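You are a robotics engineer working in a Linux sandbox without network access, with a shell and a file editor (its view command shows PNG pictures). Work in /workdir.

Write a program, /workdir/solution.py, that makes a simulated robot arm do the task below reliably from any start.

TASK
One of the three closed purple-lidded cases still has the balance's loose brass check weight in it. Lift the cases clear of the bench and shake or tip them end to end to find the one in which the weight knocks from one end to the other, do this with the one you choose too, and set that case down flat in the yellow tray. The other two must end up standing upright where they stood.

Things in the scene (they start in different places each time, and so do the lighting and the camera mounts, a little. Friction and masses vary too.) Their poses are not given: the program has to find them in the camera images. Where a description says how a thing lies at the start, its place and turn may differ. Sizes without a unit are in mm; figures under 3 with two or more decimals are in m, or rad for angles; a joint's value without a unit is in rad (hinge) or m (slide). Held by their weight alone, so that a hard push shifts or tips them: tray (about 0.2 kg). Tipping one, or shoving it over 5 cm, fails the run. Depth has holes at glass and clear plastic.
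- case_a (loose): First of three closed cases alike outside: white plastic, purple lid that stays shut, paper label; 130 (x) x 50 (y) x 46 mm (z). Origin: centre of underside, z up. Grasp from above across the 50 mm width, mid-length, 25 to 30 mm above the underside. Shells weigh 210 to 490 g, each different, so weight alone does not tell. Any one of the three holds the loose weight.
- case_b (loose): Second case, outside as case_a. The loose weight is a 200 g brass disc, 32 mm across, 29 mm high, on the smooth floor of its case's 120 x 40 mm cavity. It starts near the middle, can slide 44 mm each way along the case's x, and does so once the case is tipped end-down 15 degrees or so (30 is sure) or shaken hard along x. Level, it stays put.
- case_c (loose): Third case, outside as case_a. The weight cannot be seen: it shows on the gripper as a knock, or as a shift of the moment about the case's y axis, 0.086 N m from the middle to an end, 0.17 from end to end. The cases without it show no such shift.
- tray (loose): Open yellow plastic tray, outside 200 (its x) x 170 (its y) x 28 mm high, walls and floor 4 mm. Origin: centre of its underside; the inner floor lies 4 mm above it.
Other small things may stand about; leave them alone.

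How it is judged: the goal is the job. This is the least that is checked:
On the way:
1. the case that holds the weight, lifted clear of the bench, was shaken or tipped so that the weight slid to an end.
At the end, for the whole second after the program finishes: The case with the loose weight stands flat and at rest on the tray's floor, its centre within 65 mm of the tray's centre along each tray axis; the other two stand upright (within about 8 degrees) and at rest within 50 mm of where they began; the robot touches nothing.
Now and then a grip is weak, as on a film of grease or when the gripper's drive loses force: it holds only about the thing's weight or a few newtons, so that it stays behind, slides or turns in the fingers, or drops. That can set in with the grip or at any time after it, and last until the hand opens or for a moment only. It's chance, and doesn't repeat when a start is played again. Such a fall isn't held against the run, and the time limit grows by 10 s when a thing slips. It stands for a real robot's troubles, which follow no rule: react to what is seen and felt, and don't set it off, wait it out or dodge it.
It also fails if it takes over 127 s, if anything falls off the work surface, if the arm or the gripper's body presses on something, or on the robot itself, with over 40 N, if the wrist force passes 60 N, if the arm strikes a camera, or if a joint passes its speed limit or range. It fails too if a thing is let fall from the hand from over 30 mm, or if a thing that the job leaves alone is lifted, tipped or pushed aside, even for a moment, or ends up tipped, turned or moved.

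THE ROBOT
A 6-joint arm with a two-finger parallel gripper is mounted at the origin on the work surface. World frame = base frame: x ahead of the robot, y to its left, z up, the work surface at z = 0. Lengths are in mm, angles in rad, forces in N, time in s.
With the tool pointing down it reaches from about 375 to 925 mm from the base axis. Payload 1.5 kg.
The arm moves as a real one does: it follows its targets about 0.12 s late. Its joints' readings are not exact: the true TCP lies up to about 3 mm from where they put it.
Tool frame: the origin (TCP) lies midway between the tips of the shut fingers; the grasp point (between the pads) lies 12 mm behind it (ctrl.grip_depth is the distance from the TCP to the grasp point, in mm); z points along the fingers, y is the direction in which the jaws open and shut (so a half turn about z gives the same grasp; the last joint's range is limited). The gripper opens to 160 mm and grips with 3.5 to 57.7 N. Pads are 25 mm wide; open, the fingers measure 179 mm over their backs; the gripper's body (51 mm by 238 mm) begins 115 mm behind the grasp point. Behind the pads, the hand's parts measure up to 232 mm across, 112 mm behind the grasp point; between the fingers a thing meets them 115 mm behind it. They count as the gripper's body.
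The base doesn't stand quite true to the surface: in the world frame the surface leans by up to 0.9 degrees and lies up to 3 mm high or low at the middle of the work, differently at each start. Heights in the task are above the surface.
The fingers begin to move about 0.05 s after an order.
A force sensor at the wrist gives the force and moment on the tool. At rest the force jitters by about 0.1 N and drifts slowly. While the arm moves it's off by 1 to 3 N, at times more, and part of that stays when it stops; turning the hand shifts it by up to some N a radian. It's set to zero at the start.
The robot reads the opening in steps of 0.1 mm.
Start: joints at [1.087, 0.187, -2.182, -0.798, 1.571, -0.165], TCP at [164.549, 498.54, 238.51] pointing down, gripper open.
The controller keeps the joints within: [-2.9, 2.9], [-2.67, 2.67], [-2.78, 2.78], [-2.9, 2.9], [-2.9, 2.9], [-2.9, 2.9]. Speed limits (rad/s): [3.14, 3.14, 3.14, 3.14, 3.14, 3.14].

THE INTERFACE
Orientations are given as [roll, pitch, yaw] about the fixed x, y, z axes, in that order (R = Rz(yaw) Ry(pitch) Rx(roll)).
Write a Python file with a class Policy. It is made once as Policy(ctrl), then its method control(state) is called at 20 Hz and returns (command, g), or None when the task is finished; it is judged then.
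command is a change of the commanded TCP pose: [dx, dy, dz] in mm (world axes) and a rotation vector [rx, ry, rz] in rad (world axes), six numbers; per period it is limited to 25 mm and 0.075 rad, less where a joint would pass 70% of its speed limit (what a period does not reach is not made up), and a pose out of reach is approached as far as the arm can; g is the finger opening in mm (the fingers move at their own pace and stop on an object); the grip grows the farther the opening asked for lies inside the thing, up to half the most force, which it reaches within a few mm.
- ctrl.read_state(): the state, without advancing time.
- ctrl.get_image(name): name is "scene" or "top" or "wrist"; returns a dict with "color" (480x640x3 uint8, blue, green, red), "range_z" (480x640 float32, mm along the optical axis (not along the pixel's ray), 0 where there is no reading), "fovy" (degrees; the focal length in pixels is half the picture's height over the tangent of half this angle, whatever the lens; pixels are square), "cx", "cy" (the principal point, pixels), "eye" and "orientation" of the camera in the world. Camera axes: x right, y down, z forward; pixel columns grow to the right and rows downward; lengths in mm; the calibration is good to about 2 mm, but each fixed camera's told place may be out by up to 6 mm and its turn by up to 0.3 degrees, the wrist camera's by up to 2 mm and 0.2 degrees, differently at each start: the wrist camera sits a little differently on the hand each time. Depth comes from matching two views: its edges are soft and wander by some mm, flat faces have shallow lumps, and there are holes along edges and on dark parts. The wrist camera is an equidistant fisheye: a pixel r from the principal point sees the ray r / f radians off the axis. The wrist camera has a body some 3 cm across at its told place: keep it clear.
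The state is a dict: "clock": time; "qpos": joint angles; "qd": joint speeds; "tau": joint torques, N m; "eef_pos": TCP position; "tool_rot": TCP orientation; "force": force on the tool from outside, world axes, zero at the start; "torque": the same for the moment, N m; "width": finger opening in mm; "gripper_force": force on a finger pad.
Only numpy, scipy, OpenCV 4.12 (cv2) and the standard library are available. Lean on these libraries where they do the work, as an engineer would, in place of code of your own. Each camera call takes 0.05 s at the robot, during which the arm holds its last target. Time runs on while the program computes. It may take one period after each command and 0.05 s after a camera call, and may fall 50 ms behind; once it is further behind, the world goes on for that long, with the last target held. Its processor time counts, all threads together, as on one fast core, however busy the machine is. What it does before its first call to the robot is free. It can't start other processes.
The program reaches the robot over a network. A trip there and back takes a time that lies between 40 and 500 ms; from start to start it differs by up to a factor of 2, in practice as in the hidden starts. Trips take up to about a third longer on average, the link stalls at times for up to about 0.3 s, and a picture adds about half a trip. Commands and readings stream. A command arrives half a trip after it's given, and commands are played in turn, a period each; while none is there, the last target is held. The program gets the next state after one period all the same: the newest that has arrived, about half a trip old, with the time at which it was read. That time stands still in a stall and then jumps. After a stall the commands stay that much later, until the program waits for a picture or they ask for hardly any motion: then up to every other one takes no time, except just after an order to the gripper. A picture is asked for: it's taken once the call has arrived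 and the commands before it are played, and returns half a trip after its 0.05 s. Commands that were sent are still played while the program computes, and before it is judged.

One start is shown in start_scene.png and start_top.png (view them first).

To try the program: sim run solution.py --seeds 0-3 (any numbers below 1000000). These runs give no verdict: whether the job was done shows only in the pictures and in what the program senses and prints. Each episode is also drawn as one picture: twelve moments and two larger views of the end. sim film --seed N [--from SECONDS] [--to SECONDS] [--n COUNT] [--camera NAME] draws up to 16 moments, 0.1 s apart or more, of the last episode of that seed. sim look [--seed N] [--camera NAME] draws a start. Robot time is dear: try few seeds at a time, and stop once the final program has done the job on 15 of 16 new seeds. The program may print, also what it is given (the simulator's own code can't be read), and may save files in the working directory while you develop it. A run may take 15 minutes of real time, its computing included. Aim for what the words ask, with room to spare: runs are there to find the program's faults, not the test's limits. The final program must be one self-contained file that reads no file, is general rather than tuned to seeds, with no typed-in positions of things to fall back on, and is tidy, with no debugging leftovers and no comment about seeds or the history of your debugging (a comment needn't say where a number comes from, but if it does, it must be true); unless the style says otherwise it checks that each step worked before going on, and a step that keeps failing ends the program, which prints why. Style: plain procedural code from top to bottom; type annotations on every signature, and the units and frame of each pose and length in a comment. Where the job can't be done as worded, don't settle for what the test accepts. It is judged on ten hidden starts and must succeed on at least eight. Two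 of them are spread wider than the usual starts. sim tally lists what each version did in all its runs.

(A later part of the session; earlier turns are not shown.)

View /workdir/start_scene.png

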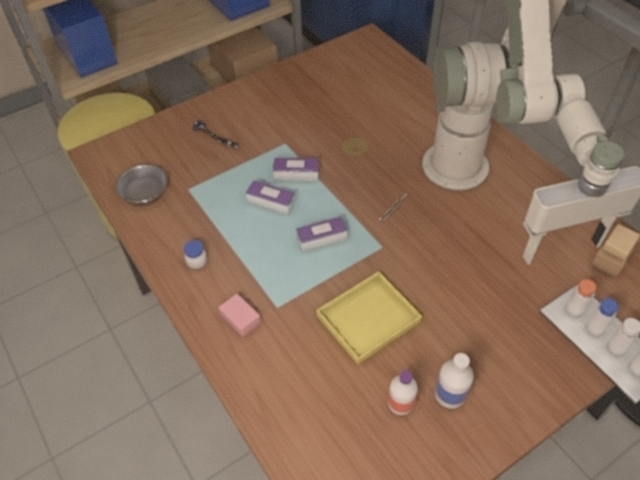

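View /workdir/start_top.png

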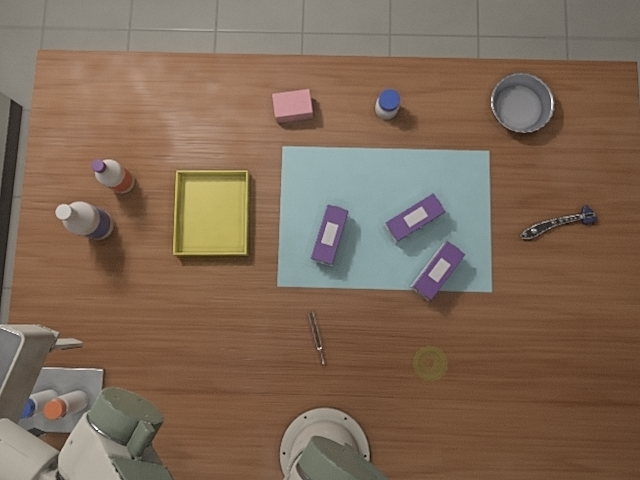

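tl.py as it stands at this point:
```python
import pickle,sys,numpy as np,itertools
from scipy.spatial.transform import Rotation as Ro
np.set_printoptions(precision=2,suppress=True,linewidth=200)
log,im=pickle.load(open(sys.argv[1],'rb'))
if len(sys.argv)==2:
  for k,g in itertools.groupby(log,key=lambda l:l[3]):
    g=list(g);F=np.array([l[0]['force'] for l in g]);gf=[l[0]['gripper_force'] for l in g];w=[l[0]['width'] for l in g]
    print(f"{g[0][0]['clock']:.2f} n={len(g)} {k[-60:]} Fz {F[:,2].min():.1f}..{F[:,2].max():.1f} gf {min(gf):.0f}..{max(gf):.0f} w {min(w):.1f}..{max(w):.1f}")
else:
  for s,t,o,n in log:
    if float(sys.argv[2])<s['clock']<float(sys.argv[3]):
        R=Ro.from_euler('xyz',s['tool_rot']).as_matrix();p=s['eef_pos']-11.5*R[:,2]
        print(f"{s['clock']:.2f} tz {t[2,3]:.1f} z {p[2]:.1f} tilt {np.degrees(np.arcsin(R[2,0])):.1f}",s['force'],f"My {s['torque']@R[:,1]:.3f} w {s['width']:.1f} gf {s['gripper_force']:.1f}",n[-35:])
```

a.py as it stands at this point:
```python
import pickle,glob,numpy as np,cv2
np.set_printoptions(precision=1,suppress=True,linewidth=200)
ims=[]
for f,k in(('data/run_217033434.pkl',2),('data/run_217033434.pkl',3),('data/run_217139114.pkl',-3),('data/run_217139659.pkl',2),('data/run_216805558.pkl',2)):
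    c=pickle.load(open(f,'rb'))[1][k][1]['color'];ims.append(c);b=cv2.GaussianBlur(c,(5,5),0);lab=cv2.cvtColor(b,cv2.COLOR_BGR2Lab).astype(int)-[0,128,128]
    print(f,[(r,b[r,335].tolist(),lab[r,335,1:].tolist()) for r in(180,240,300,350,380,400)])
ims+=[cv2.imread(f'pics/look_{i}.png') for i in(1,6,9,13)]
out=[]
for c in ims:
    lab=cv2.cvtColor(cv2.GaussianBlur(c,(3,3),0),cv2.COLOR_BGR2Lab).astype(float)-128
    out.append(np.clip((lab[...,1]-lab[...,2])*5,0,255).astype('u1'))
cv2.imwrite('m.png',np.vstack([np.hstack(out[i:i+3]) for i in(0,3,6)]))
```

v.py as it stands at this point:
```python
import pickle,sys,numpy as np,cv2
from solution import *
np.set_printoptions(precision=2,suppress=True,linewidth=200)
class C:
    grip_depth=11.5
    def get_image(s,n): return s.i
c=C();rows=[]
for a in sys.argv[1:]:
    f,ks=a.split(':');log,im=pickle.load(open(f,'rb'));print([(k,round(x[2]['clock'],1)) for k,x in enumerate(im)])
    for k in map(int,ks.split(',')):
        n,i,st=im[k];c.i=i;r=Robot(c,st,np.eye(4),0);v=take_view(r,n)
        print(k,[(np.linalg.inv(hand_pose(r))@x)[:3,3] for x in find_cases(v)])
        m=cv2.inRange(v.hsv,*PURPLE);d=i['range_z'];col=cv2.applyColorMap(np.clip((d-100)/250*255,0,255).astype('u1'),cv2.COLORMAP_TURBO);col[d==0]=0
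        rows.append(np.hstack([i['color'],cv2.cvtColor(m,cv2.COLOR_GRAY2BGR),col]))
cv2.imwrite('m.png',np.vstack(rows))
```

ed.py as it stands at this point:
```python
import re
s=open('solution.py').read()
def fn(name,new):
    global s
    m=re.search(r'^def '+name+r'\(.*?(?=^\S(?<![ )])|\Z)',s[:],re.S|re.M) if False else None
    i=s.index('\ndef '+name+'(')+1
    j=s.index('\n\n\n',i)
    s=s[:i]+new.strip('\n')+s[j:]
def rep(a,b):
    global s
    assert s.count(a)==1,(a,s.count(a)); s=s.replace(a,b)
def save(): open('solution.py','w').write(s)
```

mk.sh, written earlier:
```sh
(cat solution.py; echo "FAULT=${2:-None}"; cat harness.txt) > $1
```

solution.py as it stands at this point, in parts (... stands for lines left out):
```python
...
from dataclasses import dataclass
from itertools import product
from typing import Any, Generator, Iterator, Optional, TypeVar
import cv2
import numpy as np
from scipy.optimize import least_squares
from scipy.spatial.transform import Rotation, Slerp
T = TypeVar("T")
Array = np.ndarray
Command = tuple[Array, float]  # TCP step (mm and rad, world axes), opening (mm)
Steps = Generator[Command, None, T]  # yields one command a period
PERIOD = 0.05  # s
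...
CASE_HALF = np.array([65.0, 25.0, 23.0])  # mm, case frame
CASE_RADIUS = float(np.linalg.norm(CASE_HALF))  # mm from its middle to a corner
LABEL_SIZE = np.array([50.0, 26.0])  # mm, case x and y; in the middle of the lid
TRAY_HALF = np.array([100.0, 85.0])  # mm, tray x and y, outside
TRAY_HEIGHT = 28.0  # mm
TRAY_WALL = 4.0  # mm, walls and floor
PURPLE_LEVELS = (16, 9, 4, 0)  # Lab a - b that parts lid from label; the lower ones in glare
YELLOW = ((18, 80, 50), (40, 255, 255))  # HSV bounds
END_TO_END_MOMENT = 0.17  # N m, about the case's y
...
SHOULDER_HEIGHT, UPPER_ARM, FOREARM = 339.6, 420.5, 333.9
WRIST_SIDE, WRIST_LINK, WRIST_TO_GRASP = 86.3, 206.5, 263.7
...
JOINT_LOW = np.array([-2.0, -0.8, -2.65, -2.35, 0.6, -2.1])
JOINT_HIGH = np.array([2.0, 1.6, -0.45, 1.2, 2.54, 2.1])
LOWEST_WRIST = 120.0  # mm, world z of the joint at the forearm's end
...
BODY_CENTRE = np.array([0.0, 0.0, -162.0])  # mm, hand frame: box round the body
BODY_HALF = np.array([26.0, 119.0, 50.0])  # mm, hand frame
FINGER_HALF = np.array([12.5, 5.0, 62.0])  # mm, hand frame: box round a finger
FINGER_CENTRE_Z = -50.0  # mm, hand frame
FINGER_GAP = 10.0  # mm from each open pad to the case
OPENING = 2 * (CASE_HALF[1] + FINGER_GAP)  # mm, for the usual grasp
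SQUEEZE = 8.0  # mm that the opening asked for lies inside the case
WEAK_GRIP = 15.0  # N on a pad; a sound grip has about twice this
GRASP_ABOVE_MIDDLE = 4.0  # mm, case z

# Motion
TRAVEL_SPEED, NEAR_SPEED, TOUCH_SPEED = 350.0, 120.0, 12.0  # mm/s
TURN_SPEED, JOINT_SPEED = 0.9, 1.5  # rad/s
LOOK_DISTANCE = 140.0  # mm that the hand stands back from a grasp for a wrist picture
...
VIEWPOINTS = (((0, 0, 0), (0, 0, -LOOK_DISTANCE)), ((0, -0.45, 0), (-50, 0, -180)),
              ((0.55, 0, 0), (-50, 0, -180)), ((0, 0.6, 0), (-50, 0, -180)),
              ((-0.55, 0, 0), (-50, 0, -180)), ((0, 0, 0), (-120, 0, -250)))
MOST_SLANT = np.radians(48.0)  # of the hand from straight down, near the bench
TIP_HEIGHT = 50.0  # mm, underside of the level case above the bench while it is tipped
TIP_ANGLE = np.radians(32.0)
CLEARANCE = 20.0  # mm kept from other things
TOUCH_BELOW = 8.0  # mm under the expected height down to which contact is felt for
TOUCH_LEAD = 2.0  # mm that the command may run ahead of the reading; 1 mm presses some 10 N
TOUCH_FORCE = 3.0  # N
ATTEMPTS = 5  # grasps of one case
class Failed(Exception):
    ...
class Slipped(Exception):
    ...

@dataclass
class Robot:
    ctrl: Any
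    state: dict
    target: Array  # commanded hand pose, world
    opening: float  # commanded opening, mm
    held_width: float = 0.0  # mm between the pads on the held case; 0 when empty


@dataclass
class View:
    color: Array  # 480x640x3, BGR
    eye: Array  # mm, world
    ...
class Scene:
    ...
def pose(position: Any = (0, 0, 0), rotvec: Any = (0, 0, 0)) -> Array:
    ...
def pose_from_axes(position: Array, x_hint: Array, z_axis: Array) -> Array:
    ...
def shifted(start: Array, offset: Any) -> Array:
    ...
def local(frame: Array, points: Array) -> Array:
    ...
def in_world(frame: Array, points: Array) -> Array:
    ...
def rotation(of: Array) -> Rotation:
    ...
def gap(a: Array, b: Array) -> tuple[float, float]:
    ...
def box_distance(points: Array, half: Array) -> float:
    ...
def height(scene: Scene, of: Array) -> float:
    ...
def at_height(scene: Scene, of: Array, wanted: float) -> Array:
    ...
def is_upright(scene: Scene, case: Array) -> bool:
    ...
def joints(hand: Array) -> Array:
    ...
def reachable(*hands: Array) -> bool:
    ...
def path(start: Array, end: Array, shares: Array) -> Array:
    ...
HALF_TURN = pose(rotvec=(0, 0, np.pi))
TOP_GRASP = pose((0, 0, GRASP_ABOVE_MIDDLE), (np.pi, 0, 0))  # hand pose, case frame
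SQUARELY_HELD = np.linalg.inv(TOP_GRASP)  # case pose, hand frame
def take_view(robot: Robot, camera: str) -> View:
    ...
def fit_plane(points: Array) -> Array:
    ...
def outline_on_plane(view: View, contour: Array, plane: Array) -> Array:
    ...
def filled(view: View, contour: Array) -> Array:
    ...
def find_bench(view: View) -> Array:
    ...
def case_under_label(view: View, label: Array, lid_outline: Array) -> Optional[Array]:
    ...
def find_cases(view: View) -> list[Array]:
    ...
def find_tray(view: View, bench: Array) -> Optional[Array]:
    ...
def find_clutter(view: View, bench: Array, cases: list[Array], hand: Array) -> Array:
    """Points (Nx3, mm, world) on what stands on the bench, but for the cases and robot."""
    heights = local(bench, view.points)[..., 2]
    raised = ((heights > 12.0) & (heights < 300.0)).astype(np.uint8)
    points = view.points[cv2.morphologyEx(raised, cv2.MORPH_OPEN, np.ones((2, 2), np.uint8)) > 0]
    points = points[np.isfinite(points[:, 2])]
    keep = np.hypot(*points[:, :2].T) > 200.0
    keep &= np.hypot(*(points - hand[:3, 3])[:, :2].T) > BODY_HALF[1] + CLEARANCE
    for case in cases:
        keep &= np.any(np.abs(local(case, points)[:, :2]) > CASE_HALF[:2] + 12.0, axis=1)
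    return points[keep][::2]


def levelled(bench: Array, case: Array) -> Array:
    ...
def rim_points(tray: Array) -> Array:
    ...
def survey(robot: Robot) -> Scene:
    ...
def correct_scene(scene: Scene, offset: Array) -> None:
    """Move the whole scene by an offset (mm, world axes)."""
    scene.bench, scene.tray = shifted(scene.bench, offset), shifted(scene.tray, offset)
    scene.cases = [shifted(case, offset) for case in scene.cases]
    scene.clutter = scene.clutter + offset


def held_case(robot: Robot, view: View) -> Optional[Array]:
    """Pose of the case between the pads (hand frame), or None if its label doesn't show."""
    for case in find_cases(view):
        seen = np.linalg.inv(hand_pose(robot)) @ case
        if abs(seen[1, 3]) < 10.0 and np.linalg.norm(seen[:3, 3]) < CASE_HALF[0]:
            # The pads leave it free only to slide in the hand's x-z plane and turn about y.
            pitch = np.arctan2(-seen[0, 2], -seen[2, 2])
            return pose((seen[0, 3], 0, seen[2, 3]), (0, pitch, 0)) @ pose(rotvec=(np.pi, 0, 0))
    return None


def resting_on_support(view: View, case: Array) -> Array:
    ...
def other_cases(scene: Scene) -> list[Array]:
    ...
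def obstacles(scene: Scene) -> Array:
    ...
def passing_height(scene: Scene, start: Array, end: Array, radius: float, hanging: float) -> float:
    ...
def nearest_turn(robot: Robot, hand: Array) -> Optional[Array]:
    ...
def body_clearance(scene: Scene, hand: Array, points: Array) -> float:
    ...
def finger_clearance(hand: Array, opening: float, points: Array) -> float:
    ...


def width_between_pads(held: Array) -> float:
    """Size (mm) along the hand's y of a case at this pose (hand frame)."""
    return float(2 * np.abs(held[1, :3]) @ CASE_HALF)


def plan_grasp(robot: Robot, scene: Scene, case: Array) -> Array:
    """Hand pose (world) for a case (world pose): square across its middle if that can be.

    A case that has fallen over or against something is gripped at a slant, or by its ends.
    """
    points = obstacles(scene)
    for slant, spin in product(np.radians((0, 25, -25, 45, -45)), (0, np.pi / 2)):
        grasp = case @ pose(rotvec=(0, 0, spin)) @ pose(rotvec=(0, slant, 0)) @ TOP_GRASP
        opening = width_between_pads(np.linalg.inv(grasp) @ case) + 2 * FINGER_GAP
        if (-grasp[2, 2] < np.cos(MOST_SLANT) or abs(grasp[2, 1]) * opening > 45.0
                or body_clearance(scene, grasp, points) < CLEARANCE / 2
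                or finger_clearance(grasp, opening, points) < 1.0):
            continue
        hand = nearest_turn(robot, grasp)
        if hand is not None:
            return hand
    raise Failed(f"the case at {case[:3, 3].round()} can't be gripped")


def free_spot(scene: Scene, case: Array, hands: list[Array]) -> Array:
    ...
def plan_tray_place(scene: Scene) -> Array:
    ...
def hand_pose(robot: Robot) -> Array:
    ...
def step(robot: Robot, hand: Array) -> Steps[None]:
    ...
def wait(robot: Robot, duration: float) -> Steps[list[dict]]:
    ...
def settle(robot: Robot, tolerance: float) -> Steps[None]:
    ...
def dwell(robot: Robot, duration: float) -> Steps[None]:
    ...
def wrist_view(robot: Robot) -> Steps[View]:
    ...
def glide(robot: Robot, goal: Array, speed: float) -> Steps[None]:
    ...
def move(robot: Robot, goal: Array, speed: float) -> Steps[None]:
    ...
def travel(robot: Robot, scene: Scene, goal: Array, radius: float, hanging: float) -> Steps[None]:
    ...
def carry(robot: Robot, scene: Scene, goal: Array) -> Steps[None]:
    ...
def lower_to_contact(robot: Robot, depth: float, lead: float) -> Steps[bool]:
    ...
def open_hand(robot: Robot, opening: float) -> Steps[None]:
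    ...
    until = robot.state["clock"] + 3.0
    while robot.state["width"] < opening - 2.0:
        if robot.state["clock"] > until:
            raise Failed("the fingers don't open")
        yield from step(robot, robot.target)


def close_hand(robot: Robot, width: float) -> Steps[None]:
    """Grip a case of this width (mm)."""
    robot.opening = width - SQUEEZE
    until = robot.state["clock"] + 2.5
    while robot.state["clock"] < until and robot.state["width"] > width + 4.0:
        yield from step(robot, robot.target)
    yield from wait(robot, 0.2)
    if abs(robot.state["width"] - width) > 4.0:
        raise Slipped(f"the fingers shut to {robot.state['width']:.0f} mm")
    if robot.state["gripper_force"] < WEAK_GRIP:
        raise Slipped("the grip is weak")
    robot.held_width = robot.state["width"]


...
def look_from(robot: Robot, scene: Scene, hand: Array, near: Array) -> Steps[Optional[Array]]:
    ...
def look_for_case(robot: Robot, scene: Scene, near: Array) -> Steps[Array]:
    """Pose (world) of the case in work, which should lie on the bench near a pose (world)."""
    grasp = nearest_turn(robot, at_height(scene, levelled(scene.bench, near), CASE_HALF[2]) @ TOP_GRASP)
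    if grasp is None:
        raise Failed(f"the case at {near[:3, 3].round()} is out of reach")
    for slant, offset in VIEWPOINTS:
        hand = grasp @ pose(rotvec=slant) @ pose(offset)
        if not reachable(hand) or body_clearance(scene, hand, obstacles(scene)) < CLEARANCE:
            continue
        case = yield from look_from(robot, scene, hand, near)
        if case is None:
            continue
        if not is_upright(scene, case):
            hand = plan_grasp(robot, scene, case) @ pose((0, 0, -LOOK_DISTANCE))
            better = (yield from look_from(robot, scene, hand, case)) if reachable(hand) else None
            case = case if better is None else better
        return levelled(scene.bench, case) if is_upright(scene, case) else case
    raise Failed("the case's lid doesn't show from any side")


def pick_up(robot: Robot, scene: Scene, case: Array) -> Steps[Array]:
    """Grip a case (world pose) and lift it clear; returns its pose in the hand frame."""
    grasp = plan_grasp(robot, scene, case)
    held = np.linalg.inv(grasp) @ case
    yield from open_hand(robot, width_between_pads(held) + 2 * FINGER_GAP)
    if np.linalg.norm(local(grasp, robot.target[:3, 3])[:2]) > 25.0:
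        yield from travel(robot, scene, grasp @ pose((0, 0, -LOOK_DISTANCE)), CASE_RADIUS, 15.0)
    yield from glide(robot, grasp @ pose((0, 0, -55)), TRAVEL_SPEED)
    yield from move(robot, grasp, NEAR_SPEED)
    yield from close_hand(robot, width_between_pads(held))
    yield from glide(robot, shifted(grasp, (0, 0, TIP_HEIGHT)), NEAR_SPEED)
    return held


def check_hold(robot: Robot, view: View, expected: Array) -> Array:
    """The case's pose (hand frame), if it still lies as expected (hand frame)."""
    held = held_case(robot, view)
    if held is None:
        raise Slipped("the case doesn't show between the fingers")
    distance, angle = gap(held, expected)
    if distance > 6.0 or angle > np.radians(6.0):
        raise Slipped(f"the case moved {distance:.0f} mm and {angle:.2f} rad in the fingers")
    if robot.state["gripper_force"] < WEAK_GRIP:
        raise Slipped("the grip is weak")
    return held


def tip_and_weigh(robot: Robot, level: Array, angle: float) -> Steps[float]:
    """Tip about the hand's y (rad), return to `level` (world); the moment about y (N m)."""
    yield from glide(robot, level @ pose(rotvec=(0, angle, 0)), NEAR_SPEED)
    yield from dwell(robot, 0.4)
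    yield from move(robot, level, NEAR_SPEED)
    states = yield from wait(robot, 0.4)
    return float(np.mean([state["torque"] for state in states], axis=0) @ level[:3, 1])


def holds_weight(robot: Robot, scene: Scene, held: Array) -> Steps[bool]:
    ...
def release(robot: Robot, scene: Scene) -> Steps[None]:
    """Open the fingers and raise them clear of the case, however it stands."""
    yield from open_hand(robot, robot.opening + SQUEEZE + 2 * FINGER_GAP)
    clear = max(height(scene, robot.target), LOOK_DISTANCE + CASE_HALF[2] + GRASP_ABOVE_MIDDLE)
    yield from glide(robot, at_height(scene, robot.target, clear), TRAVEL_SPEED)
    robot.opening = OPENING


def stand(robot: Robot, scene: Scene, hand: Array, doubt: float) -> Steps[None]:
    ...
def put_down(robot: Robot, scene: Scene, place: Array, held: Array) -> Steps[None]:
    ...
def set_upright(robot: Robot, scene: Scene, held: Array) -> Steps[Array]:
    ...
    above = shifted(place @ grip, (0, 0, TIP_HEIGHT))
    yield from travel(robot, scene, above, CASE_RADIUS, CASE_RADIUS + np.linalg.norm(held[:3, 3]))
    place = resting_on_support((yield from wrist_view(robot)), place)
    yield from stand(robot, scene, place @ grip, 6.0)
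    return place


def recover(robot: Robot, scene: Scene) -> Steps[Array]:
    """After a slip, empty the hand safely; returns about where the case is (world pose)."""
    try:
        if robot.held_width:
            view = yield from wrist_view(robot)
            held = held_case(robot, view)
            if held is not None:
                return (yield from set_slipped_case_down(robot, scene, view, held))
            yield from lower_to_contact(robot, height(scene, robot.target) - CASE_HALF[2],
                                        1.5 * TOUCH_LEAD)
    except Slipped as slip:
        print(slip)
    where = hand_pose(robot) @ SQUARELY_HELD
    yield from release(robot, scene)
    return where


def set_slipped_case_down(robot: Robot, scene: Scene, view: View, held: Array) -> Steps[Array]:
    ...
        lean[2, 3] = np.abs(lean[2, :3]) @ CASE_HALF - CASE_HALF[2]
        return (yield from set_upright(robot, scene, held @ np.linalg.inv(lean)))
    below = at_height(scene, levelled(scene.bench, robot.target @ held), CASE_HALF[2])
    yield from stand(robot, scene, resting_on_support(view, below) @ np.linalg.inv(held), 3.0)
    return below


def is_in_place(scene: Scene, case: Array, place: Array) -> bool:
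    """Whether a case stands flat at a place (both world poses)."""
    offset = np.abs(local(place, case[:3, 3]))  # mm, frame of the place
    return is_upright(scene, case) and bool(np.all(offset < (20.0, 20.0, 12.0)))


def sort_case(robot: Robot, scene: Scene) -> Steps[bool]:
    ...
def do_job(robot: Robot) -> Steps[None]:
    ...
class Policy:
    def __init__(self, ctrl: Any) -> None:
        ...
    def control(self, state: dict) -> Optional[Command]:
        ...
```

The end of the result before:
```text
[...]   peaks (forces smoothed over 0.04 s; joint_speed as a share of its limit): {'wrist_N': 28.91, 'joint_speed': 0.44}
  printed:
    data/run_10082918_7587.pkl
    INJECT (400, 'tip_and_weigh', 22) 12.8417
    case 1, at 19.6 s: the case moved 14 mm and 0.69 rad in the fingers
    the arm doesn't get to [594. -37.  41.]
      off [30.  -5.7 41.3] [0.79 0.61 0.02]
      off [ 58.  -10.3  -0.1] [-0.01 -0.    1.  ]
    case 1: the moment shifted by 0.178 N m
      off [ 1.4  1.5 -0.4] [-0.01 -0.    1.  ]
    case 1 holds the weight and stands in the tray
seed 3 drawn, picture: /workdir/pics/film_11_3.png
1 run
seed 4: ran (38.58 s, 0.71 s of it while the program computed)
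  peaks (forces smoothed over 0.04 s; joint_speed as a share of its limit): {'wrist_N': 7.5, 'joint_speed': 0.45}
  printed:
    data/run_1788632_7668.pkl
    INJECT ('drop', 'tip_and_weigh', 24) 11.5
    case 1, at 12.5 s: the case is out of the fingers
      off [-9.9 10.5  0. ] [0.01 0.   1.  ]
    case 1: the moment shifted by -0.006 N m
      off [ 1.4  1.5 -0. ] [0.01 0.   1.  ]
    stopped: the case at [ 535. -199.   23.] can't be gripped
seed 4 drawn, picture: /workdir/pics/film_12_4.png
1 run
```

```bash
cd /workdir; sim film --seed 3 --from 12 --to 45 --n 16; python3 tl.py data/run_10082918_7587.pkl | sed -n 12,60p; cat > a.py <<'E'
import pickle,numpy as np
from solution import *
np.set_printoptions(precision=2,suppress=True,linewidth=200)
class C:
    grip_depth=11.5
    def get_image(s,n): return s.i
c=C();log,im=pickle.load(open('data/run_1788632_7668.pkl','rb'))
r=Robot(c,log[0][0],np.eye(4),70);r.target=hand_pose(r);c.i=im[0][1];sc=survey(r);sc.in_work=1
r.target=log[-1][1];c.i=im[-1][1];cs=find_cases(take_view(r,'wrist'));print([x[:3,3] for x in sc.cases],[x[:3,3] for x in cs])
case=levelled(sc.bench,min(cs,key=lambda x:gap(x,sc.cases[1])[0]));g=case@TOP_GRASP;P=obstacles(sc)
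print(body_clearance(sc,g,P),finger_clearance(g,70,P),joints(g),joints(g@HALF_TURN));L=local(g,P);print(L[(abs(L[:,0])<70)&(abs(L[:,1])<50)])
E
python3 a.py
```

```text
picture: /workdir/pics/part_0_3.png
10.82 n=19 holds_weight/carry/travel/glide Fz -4.7..-4.3 gf 29..29 w 49.8..49.8
11.79 n=20 holds_weight/tip_and_weigh/glide Fz -5.1..-3.8 gf 29..29 w 49.8..49.8
12.79 n=8 holds_weight/tip_and_weigh/dwell Fz -5.5..-3.8 gf 29..29 w 49.8..49.8
13.12 n=20 holds_weight/tip_and_weigh/move/glide Fz -5.0..-2.6 gf 2..29 w 49.8..50.1
14.19 n=13 holds_weight/tip_and_weigh/move/settle Fz -3.3..-2.6 gf 2..3 w 49.9..49.9
14.85 n=9 holds_weight/tip_and_weigh/wait Fz -2.6..2.9 gf 2..2 w 49.9..49.9
15.27 n=20 holds_weight/tip_and_weigh/glide Fz -3.7..4.6 gf 2..2 w 49.9..49.9
16.30 n=8 holds_weight/tip_and_weigh/dwell Fz -3.2..-1.8 gf 2..2 w 49.9..49.9
16.67 n=20 holds_weight/tip_and_weigh/move/glide Fz -4.8..-0.2 gf 2..3 w 49.9..49.9
17.68 n=12 holds_weight/tip_and_weigh/move/settle Fz -2.3..1.9 gf 2..3 w 49.9..49.9
18.30 n=8 holds_weight/tip_and_weigh/wait Fz 1.7..2.6 gf 3..3 w 50.1..50.1
18.71 n=5 holds_weight/wrist_view/dwell Fz 1.8..2.1 gf 3..3 w 50.1..50.1
18.96 n=1 holds_weight/wrist_view Fz 1.8..1.8 gf 3..3 w 50.1..50.1
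19.62 n=5 recover/wrist_view/dwell Fz 0.3..0.6 gf 3..3 w 50.1..50.1
19.93 n=1 recover/wrist_view Fz 0.7..0.7 gf 3..3 w 50.1..50.1
20.52 n=40 recover/set_slipped_case_down/set_upright/travel/glide Fz -6.4..0.8 gf 2..3 w 49.9..50.1
22.47 n=5 recover/set_slipped_case_down/set_upright/wrist_view/dwell Fz -1.1..0.5 gf 3..4 w 49.9..50.1
22.74 n=1 recover/set_slipped_case_down/set_upright/wrist_view Fz 3.3..3.3 gf 4..4 w 50.1..50.1
23.43 n=17 recover/set_slipped_case_down/set_upright/stand/move/glide Fz 18.1..28.4 gf 10..15 w 50.2..50.3
24.30 n=51 recover/set_slipped_case_down/set_upright/stand/move/settle Fz 13.2..27.4 gf 7..14 w 50.1..50.3
26.86 n=13 recover/release/open_hand Fz -2.8..13.6 gf 0..7 w 50.1..67.8
27.47 n=15 recover/release/glide Fz -2.2..0.0 gf 0..0 w 68.1..69.9
28.26 n=25 look_for_case/look_from/travel/glide Fz -1.9..1.7 gf 0..0 w 69.9..69.9
29.44 n=5 look_for_case/look_from/wrist_view/dwell Fz -0.7..0.2 gf 0..0 w 69.9..69.9
29.72 n=1 look_for_case/look_from/wrist_view Fz -0.2..-0.2 gf 0..0 w 69.9..69.9
30.39 n=39 look_for_case/look_from/travel/glide Fz -1.5..0.4 gf 0..0 w 69.9..69.9
32.39 n=5 look_for_case/look_from/wrist_view/dwell Fz -0.9..-0.2 gf 0..0 w 69.9..69.9
32.65 n=1 look_for_case/look_from/wrist_view Fz -0.4..-0.4 gf 0..0 w 69.9..69.9
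33.25 n=12 pick_up/glide Fz -0.8..1.3 gf 0..0 w 69.9..69.9
33.88 n=15 pick_up/move/glide Fz -1.7..0.9 gf 0..0 w 69.9..69.9
34.62 n=12 pick_up/move/settle Fz -1.5..0.5 gf 0..0 w 69.9..69.9
35.20 n=12 pick_up/close_hand Fz -0.5..0.0 gf 0..0 w 59.0..69.9
35.75 n=4 pick_up/close_hand/wait Fz -0.7..-0.3 gf 0..29 w 49.8..52.8
35.99 n=14 pick_up/glide Fz -6.3..2.9 gf 29..29 w 49.8..49.8
36.69 n=61 set_upright/travel/glide Fz -6.5..-3.4 gf 29..29 w 49.8..49.8
39.77 n=5 set_upright/wrist_view/dwell Fz -4.8..-4.0 gf 29..29 w 49.8..49.8
40.02 n=1 set_upright/wrist_view Fz -4.3..-4.3 gf 29..29 w 49.8..49.8
40.66 n=16 set_upright/stand/move/glide Fz -4.8..-3.1 gf 29..29 w 49.8..49.8
41.48 n=9 set_upright/stand/move/settle Fz -4.9..-3.1 gf 29..29 w 49.8..49.8
41.92 n=3 set_upright/stand/lower_to_contact/wait Fz -4.3..-3.8 gf 29..29 w 49.8..49.8
42.03 n=59 set_upright/stand/lower_to_contact Fz -4.6..-0.3 gf 29..29 w 49.8..49.8
44.98 n=12 set_upright/stand/release/open_hand Fz -1.8..4.4 gf 0..29 w 49.8..66.8
45.62 n=16 set_upright/stand/release/glide Fz -1.6..0.1 gf 0..0 w 68.9..69.9
46.42 n=28 look_for_case/look_from/travel/glide Fz -0.9..2.0 gf 0..0 w 69.9..69.9
47.83 n=5 look_for_case/look_from/wrist_view/dwell Fz -0.8..0.4 gf 0..0 w 69.9..69.9
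48.04 n=1 look_for_case/look_from/wrist_view Fz -0.4..-0.4 gf 0..0 w 69.9..69.9
48.69 n=12 pick_up/glide Fz -0.4..2.8 gf 0..0 w 69.9..69.9
49.32 n=15 pick_up/move/glide Fz -2.8..3.0 gf 0..0 w 69.9..69.9
50.05 n=12 pick_up/move/settle Fz -1.0..0.2 gf 0..0 w 69.9..69.9
[array([545.87, -56.75,  19.77]), array([ 533.27, -197.73,   20.66]), array([ 588.02, -342.5 ,   19.48])] [array([549.84, -54.42,  22.81]), array([ 535.47, -199.32,   22.71]), array([ 590.62, -343.05,   21.89])]
95.74479877229322 0.0 [-0.51  0.83 -2.16 -1.42  1.57 -0.34] [-0.51  0.83 -2.16 -1.42  1.57  2.81]
[[ 50.19  38.12  15.09]
 [ 42.14  40.71  21.75]
 [ 39.23  38.68  21.58]
 [ 28.09  41.23  25.89]
 [ 22.55  37.24  14.33]
 [ 22.02  41.04  20.65]
 [ 16.33  39.07  18.77]
 [  6.97  36.48  11.05]
 [-15.51  39.26  20.08]
 [-19.73  38.51  25.19]
 [-23.76  35.46  18.94]
 [-25.87  36.06  20.42]
 [-36.19  34.83  18.48]
 [-53.5   34.72  16.88]
 [-62.83  34.41  20.35]]
```

View /workdir/pics/part_0_3.png

```bash
cd /workdir; python3 v.py data/run_10082918_7587.pkl:3,4,5,6,7
```

View /workdir/m.png

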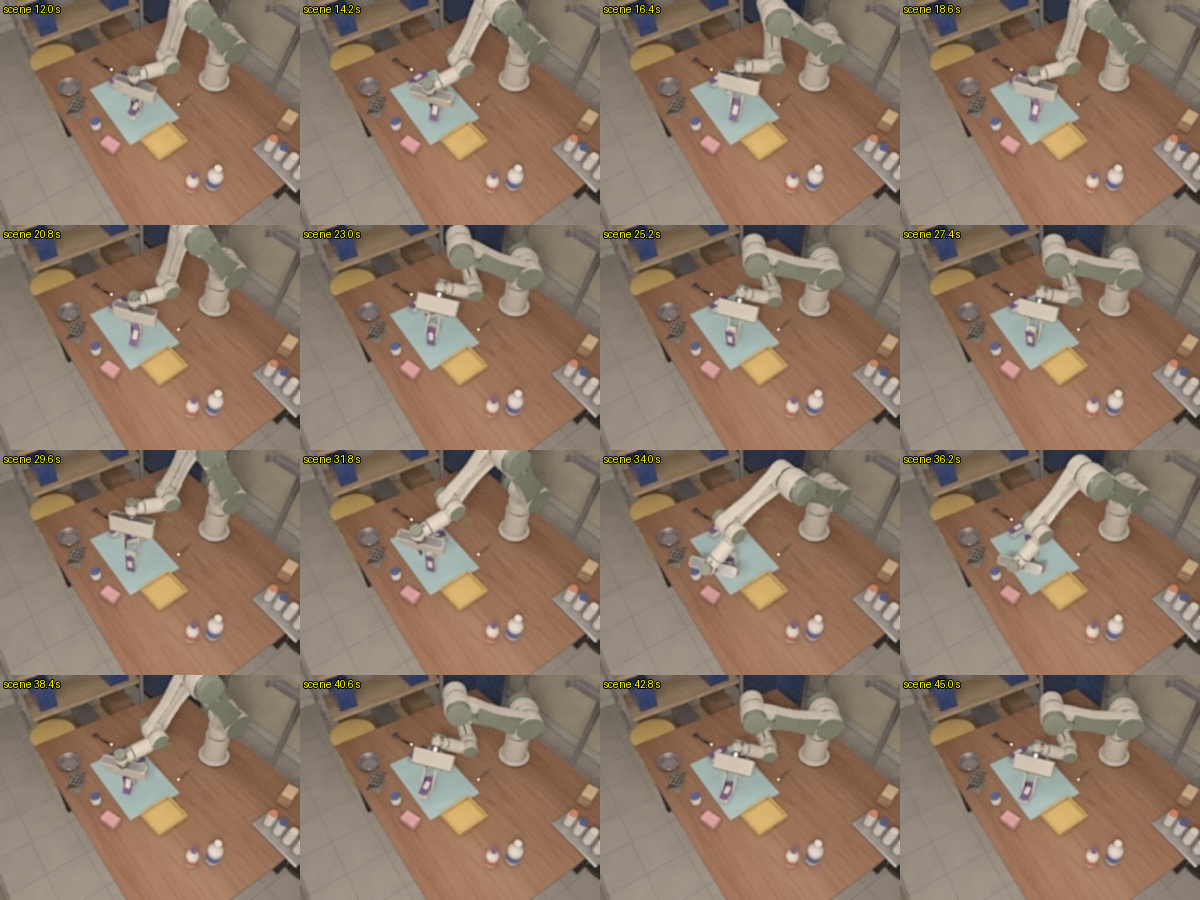

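```text
[(0, 0.4), (1, 6.4), (2, 10.8), (3, 19.5), (4, 20.5), (5, 23.3), (6, 30.3), (7, 33.2), (8, 40.6), (9, 48.6), (10, 52.9), (11, 60.8), (12, 62.8), (13, 68.3)]
3 [array([-0.22, -0.63, 16.6 ])]
Traceback (most recent call last):
  File "/workdir/v.py", line 13, in <module>
    m=cv2.inRange(v.hsv,*PURPLE);d=i['range_z'];col=cv2.applyColorMap(np.clip((d-100)/250*255,0,255).astype('u1'),cv2.COLORMAP_TURBO);col[d==0]=0
                  ^^^^^
AttributeError: 'View' object has no attribute 'hsv'
```

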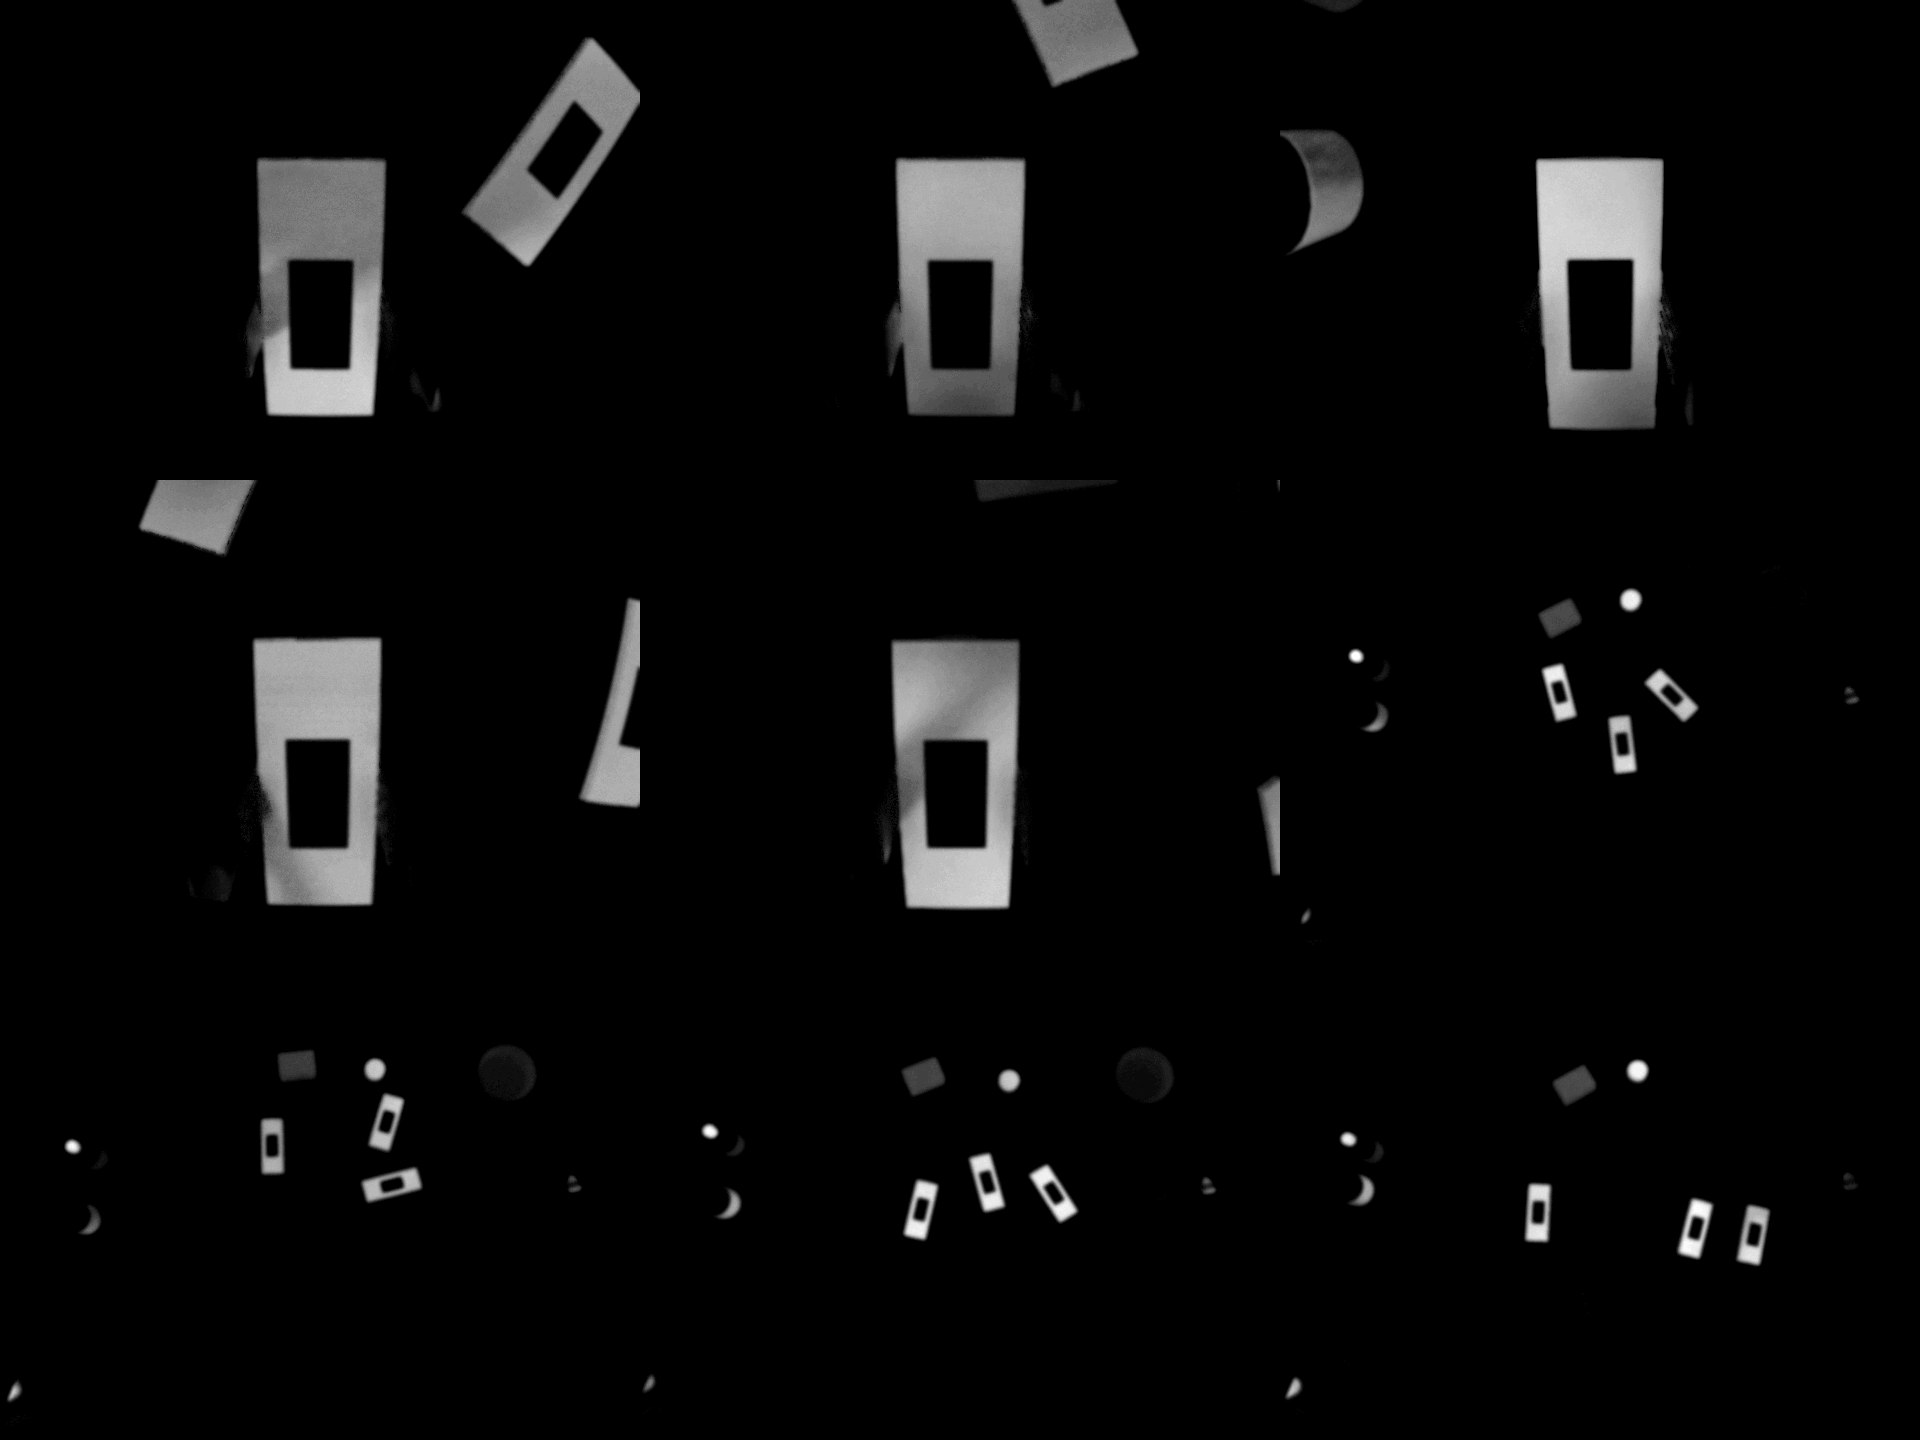

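```bash
cd /workdir; sed -i 's/m=cv2.inRange(v.hsv,\*PURPLE)/L=cv2.cvtColor(v.color,cv2.COLOR_BGR2Lab).astype(int);m=((L[...,1]-L[...,2]>9)*255).astype("u1")/' v.py; cat > e4.py <<'E'
import ed
from ed import fn,rep,save
i=ed.s.index('def recover('); j=ed.s.index('def is_in_place')
ed.s=ed.s[:i]+'''def lay_down(robot: Robot, scene: Scene, held: Array, place: Array) -> Steps[None]:
    """Lay a case that hangs end-down (pose in the hand frame) flat at a place (world).

    The low end is stood on the surface and the case swivels between the eased fingers.
    """
    pitch = pitch_in_hand(held)
    edge = in_world(held, CASE_HALF * (-np.sign(pitch), 0, -1))  # mm, hand frame
    drop = local(place, in_world(robot.target, edge))[2] + CASE_HALF[2]  # mm to the surface
    standing = shifted(robot.target, (0, 0, -max(drop - 3.0, 0.0)))
    yield from glide(robot, standing, NEAR_SPEED / 2)
    robot.opening, robot.held_width = robot.held_width - EASED_SQUEEZE, 0.0
    yield from dwell(robot, 0.2)
    swing = Rotation.from_rotvec((0, np.clip(pitch, -SLIDING_PITCH, SLIDING_PITCH) - pitch, 0))
    yield from glide(robot, standing @ pose(edge - swing.apply(edge)), NEAR_SPEED / 2)
    flat = shifted(robot.target, place[:3, 3] - robot.target[:3, 3] + (0, 0, GRASP_ABOVE_MIDDLE))
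    yield from glide(robot, flat, NEAR_SPEED / 2)
    yield from release(robot, scene)


def recover(robot: Robot, scene: Scene) -> Steps[Array]:
    """After a slip, empty the hand safely; returns about where the case is (world pose)."""
    try:
        if robot.held_width:
            view = yield from wrist_view(robot)
            held = held_case(robot, view)
            if held is None:
                # A case shows no label when it hangs with its lid away from the camera.
                held = pose(rotvec=(0, np.radians(75.0), 0)) @ SQUARELY_HELD
            place = levelled(scene.bench, robot.target @ SQUARELY_HELD)
            place = resting_on_support(view, at_height(scene, place, CASE_HALF[2]))
            if abs(pitch_in_hand(held)) > np.radians(12.0):
                yield from lay_down(robot, scene, held, place)
            else:
                yield from stand(robot, scene, place @ np.linalg.inv(held), 3.0)
            return place
    except Slipped as slip:
        print(slip)
    where = hand_pose(robot) @ SQUARELY_HELD
    yield from release(robot, scene)
    return where


'''+ed.s[j:]
rep('''def held_case(''','''def pitch_in_hand(held: Array) -> float:
    """Turn (rad) about the hand's y of a case (pose in the hand frame) from square."""
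    return float(np.arctan2(-held[0, 2], -held[2, 2]))


def held_case(''')
rep('''            pitch = np.arctan2(-seen[0, 2], -seen[2, 2])
            return pose((seen[0, 3], 0, seen[2, 3]), (0, pitch, 0)) @ pose(rotvec=(np.pi, 0, 0))''','''            free = pose((seen[0, 3], 0, seen[2, 3]), (0, pitch_in_hand(seen), 0))
            return free @ pose(rotvec=(np.pi, 0, 0))''')
rep('''WEAK_GRIP =''','''EASED_SQUEEZE = 0.5  # mm; light enough for a case to swivel between the pads
SLIDING_PITCH = np.radians(35.0)  # a case this flat slides on its low edge when lowered
WEAK_GRIP =''')
rep('''        keep &= np.any(np.abs(local(case, points)[:, :2]) > CASE_HALF[:2] + 12.0, axis=1)
''','''        around = local(case, points)
        # Soft depth edges spread a case's sides, more so low down.
        margin = np.where(around[:, 2:] < 5.0, 24.0, 14.0)  # mm
        keep &= np.any(np.abs(around[:, :2]) > CASE_HALF[:2] + margin, axis=1)
''')
rep('''    yield from open_hand(robot, robot.opening + SQUEEZE + 2 * FINGER_GAP)
''','''    yield from open_hand(robot, robot.approach_opening)
''')
rep('''    held_width: float = 0.0 ''','''    approach_opening: float = OPENING  # mm; found to fit round the case being handled
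    held_width: float = 0.0 ''')
fn('plan_grasp','''
def plan_grasp(robot: Robot, scene: Scene, case: Array) -> tuple[Array, float]:
    """Hand pose (world) and opening (mm) for a case (world pose).

    That is square across its middle if it can be; a case that has fallen over or against
    something is gripped at a slant, or by its ends.
    """
    points = obstacles(scene)
    for slant, spin, finger_gap in product(np.radians((0, 25, -25, 45, -45)), (0, np.pi / 2),
                                           (FINGER_GAP, FINGER_GAP / 2)):
        grasp = case @ pose(rotvec=(0, 0, spin)) @ pose(rotvec=(0, slant, 0)) @ TOP_GRASP
        opening = width_between_pads(np.linalg.inv(grasp) @ case) + 2 * finger_gap
        if (-grasp[2, 2] < np.cos(MOST_SLANT) or abs(grasp[2, 1]) * opening > 45.0
                or body_clearance(scene, grasp, points) < CLEARANCE / 2
                or finger_clearance(grasp, opening, points) < finger_gap / 3):
            continue
        hand = nearest_turn(robot, grasp)
        if hand is not None:
            return hand, opening
    raise Failed(f"the case at {case[:3, 3].round()} can't be gripped")
''')
rep("plan_grasp(robot, scene, case) @ pose((0, 0, -LOOK_DISTANCE))","plan_grasp(robot, scene, case)[0] @ pose((0, 0, -LOOK_DISTANCE))")
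rep('''    grasp = plan_grasp(robot, scene, case)
''','''    grasp, robot.approach_opening = plan_grasp(robot, scene, case)
''')
rep("open_hand(robot, width_between_pads(held) + 2 * FINGER_GAP)","open_hand(robot, robot.approach_opening)")
rep('''    if robot.state["gripper_force"] < WEAK_GRIP:
        raise Slipped("the grip is weak")
    return held''','''    check_grip_force(robot)
    return held''')
rep('''    if robot.state["gripper_force"] < WEAK_GRIP:
        raise Slipped("the grip is weak")
''','''    check_grip_force(robot)
''')
rep('''def close_hand(''','''def check_grip_force(robot: Robot) -> None:
    if robot.state["gripper_force"] < WEAK_GRIP:
        raise Slipped("the grip is weak")


def close_hand(''')
rep('''    states = yield from wait(robot, 0.4)
''','''    check_grip_force(robot)
    states = yield from wait(robot, 0.4)
''')
save()
E
python3 e4.py; sh mk.sh f1.py "(400,'tip_and_weigh',22)"; sh mk.sh f2.py "(8,'tip_and_weigh',92)"
(sim run f1.py --seeds 3-4 > o1; sim run f2.py --seeds 5-5 >o2); cat o1 o2
```

```text
seed 3: ran (38.24 s, 0.73 s of it while the program computed)
  peaks (forces smoothed over 0.04 s; joint_speed as a share of its limit): {'wrist_N': 7.34, 'joint_speed': 0.47}
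  printed:
    data/run_10082918_7839.pkl
    INJECT (400, 'tip_and_weigh', 22) 12.4833
    case 1, at 14.0 s: the case is out of the fingers
      off [-12.1  -5.4  -0. ] [-0.01 -0.    1.  ]
    case 1: the moment shifted by 0.179 N m
      off [ 2.   1.2 -0.4] [-0.01 -0.    1.  ]
    case 1 holds the weight and stands in the tray
seed 4: ran (66.67 s, 1.3 s of it while the program computed)
  peaks (forces smoothed over 0.04 s; joint_speed as a share of its limit): {'wrist_N': 8.63, 'joint_speed': 0.45}
  printed:
    data/run_1788632_7839.pkl
    INJECT (400, 'tip_and_weigh', 22) 11.9167
    case 1, at 14.0 s: the grip is weak
      off [ 1.9  0.8 -0.1] [0.01 0.   1.  ]
    case 1: the moment shifted by 0.001 N m
      off [ 1.3  1.2 -0. ] [0.01 0.   1.  ]
    case 2: the moment shifted by 0.175 N m
      off [-2.2 -0.9 -3.1] [0.01 0.   1.  ]
    case 2 holds the weight and stands in the tray
seed 3 drawn, picture: /workdir/pics/film_14_3.png
seed 4 drawn, picture: /workdir/pics/film_14_4.png
2 run
seed 5: ran (50.33 s, 0.49 s of it while the program computed)
  peaks (forces smoothed over 0.04 s; joint_speed as a share of its limit): {'wrist_N': 21.66, 'joint_speed': 0.39}
  printed:
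    data/run_15065775_7927.pkl
    INJECT (8, 'tip_and_weigh', 92) 17.1083
    case 1, at 20.5 s: the case moved 15 mm and 0.12 rad in the fingers
      off [26.  35.3  0. ] [ 0.   -0.01  1.  ]
    case 1: the moment shifted by 0.166 N m
      off [1.9 0.5 0.1] [ 0.   -0.01  1.  ]
    case 1 holds the weight and stands in the tray
seed 5 drawn, picture: /workdir/pics/film_15_5.png
1 run
```

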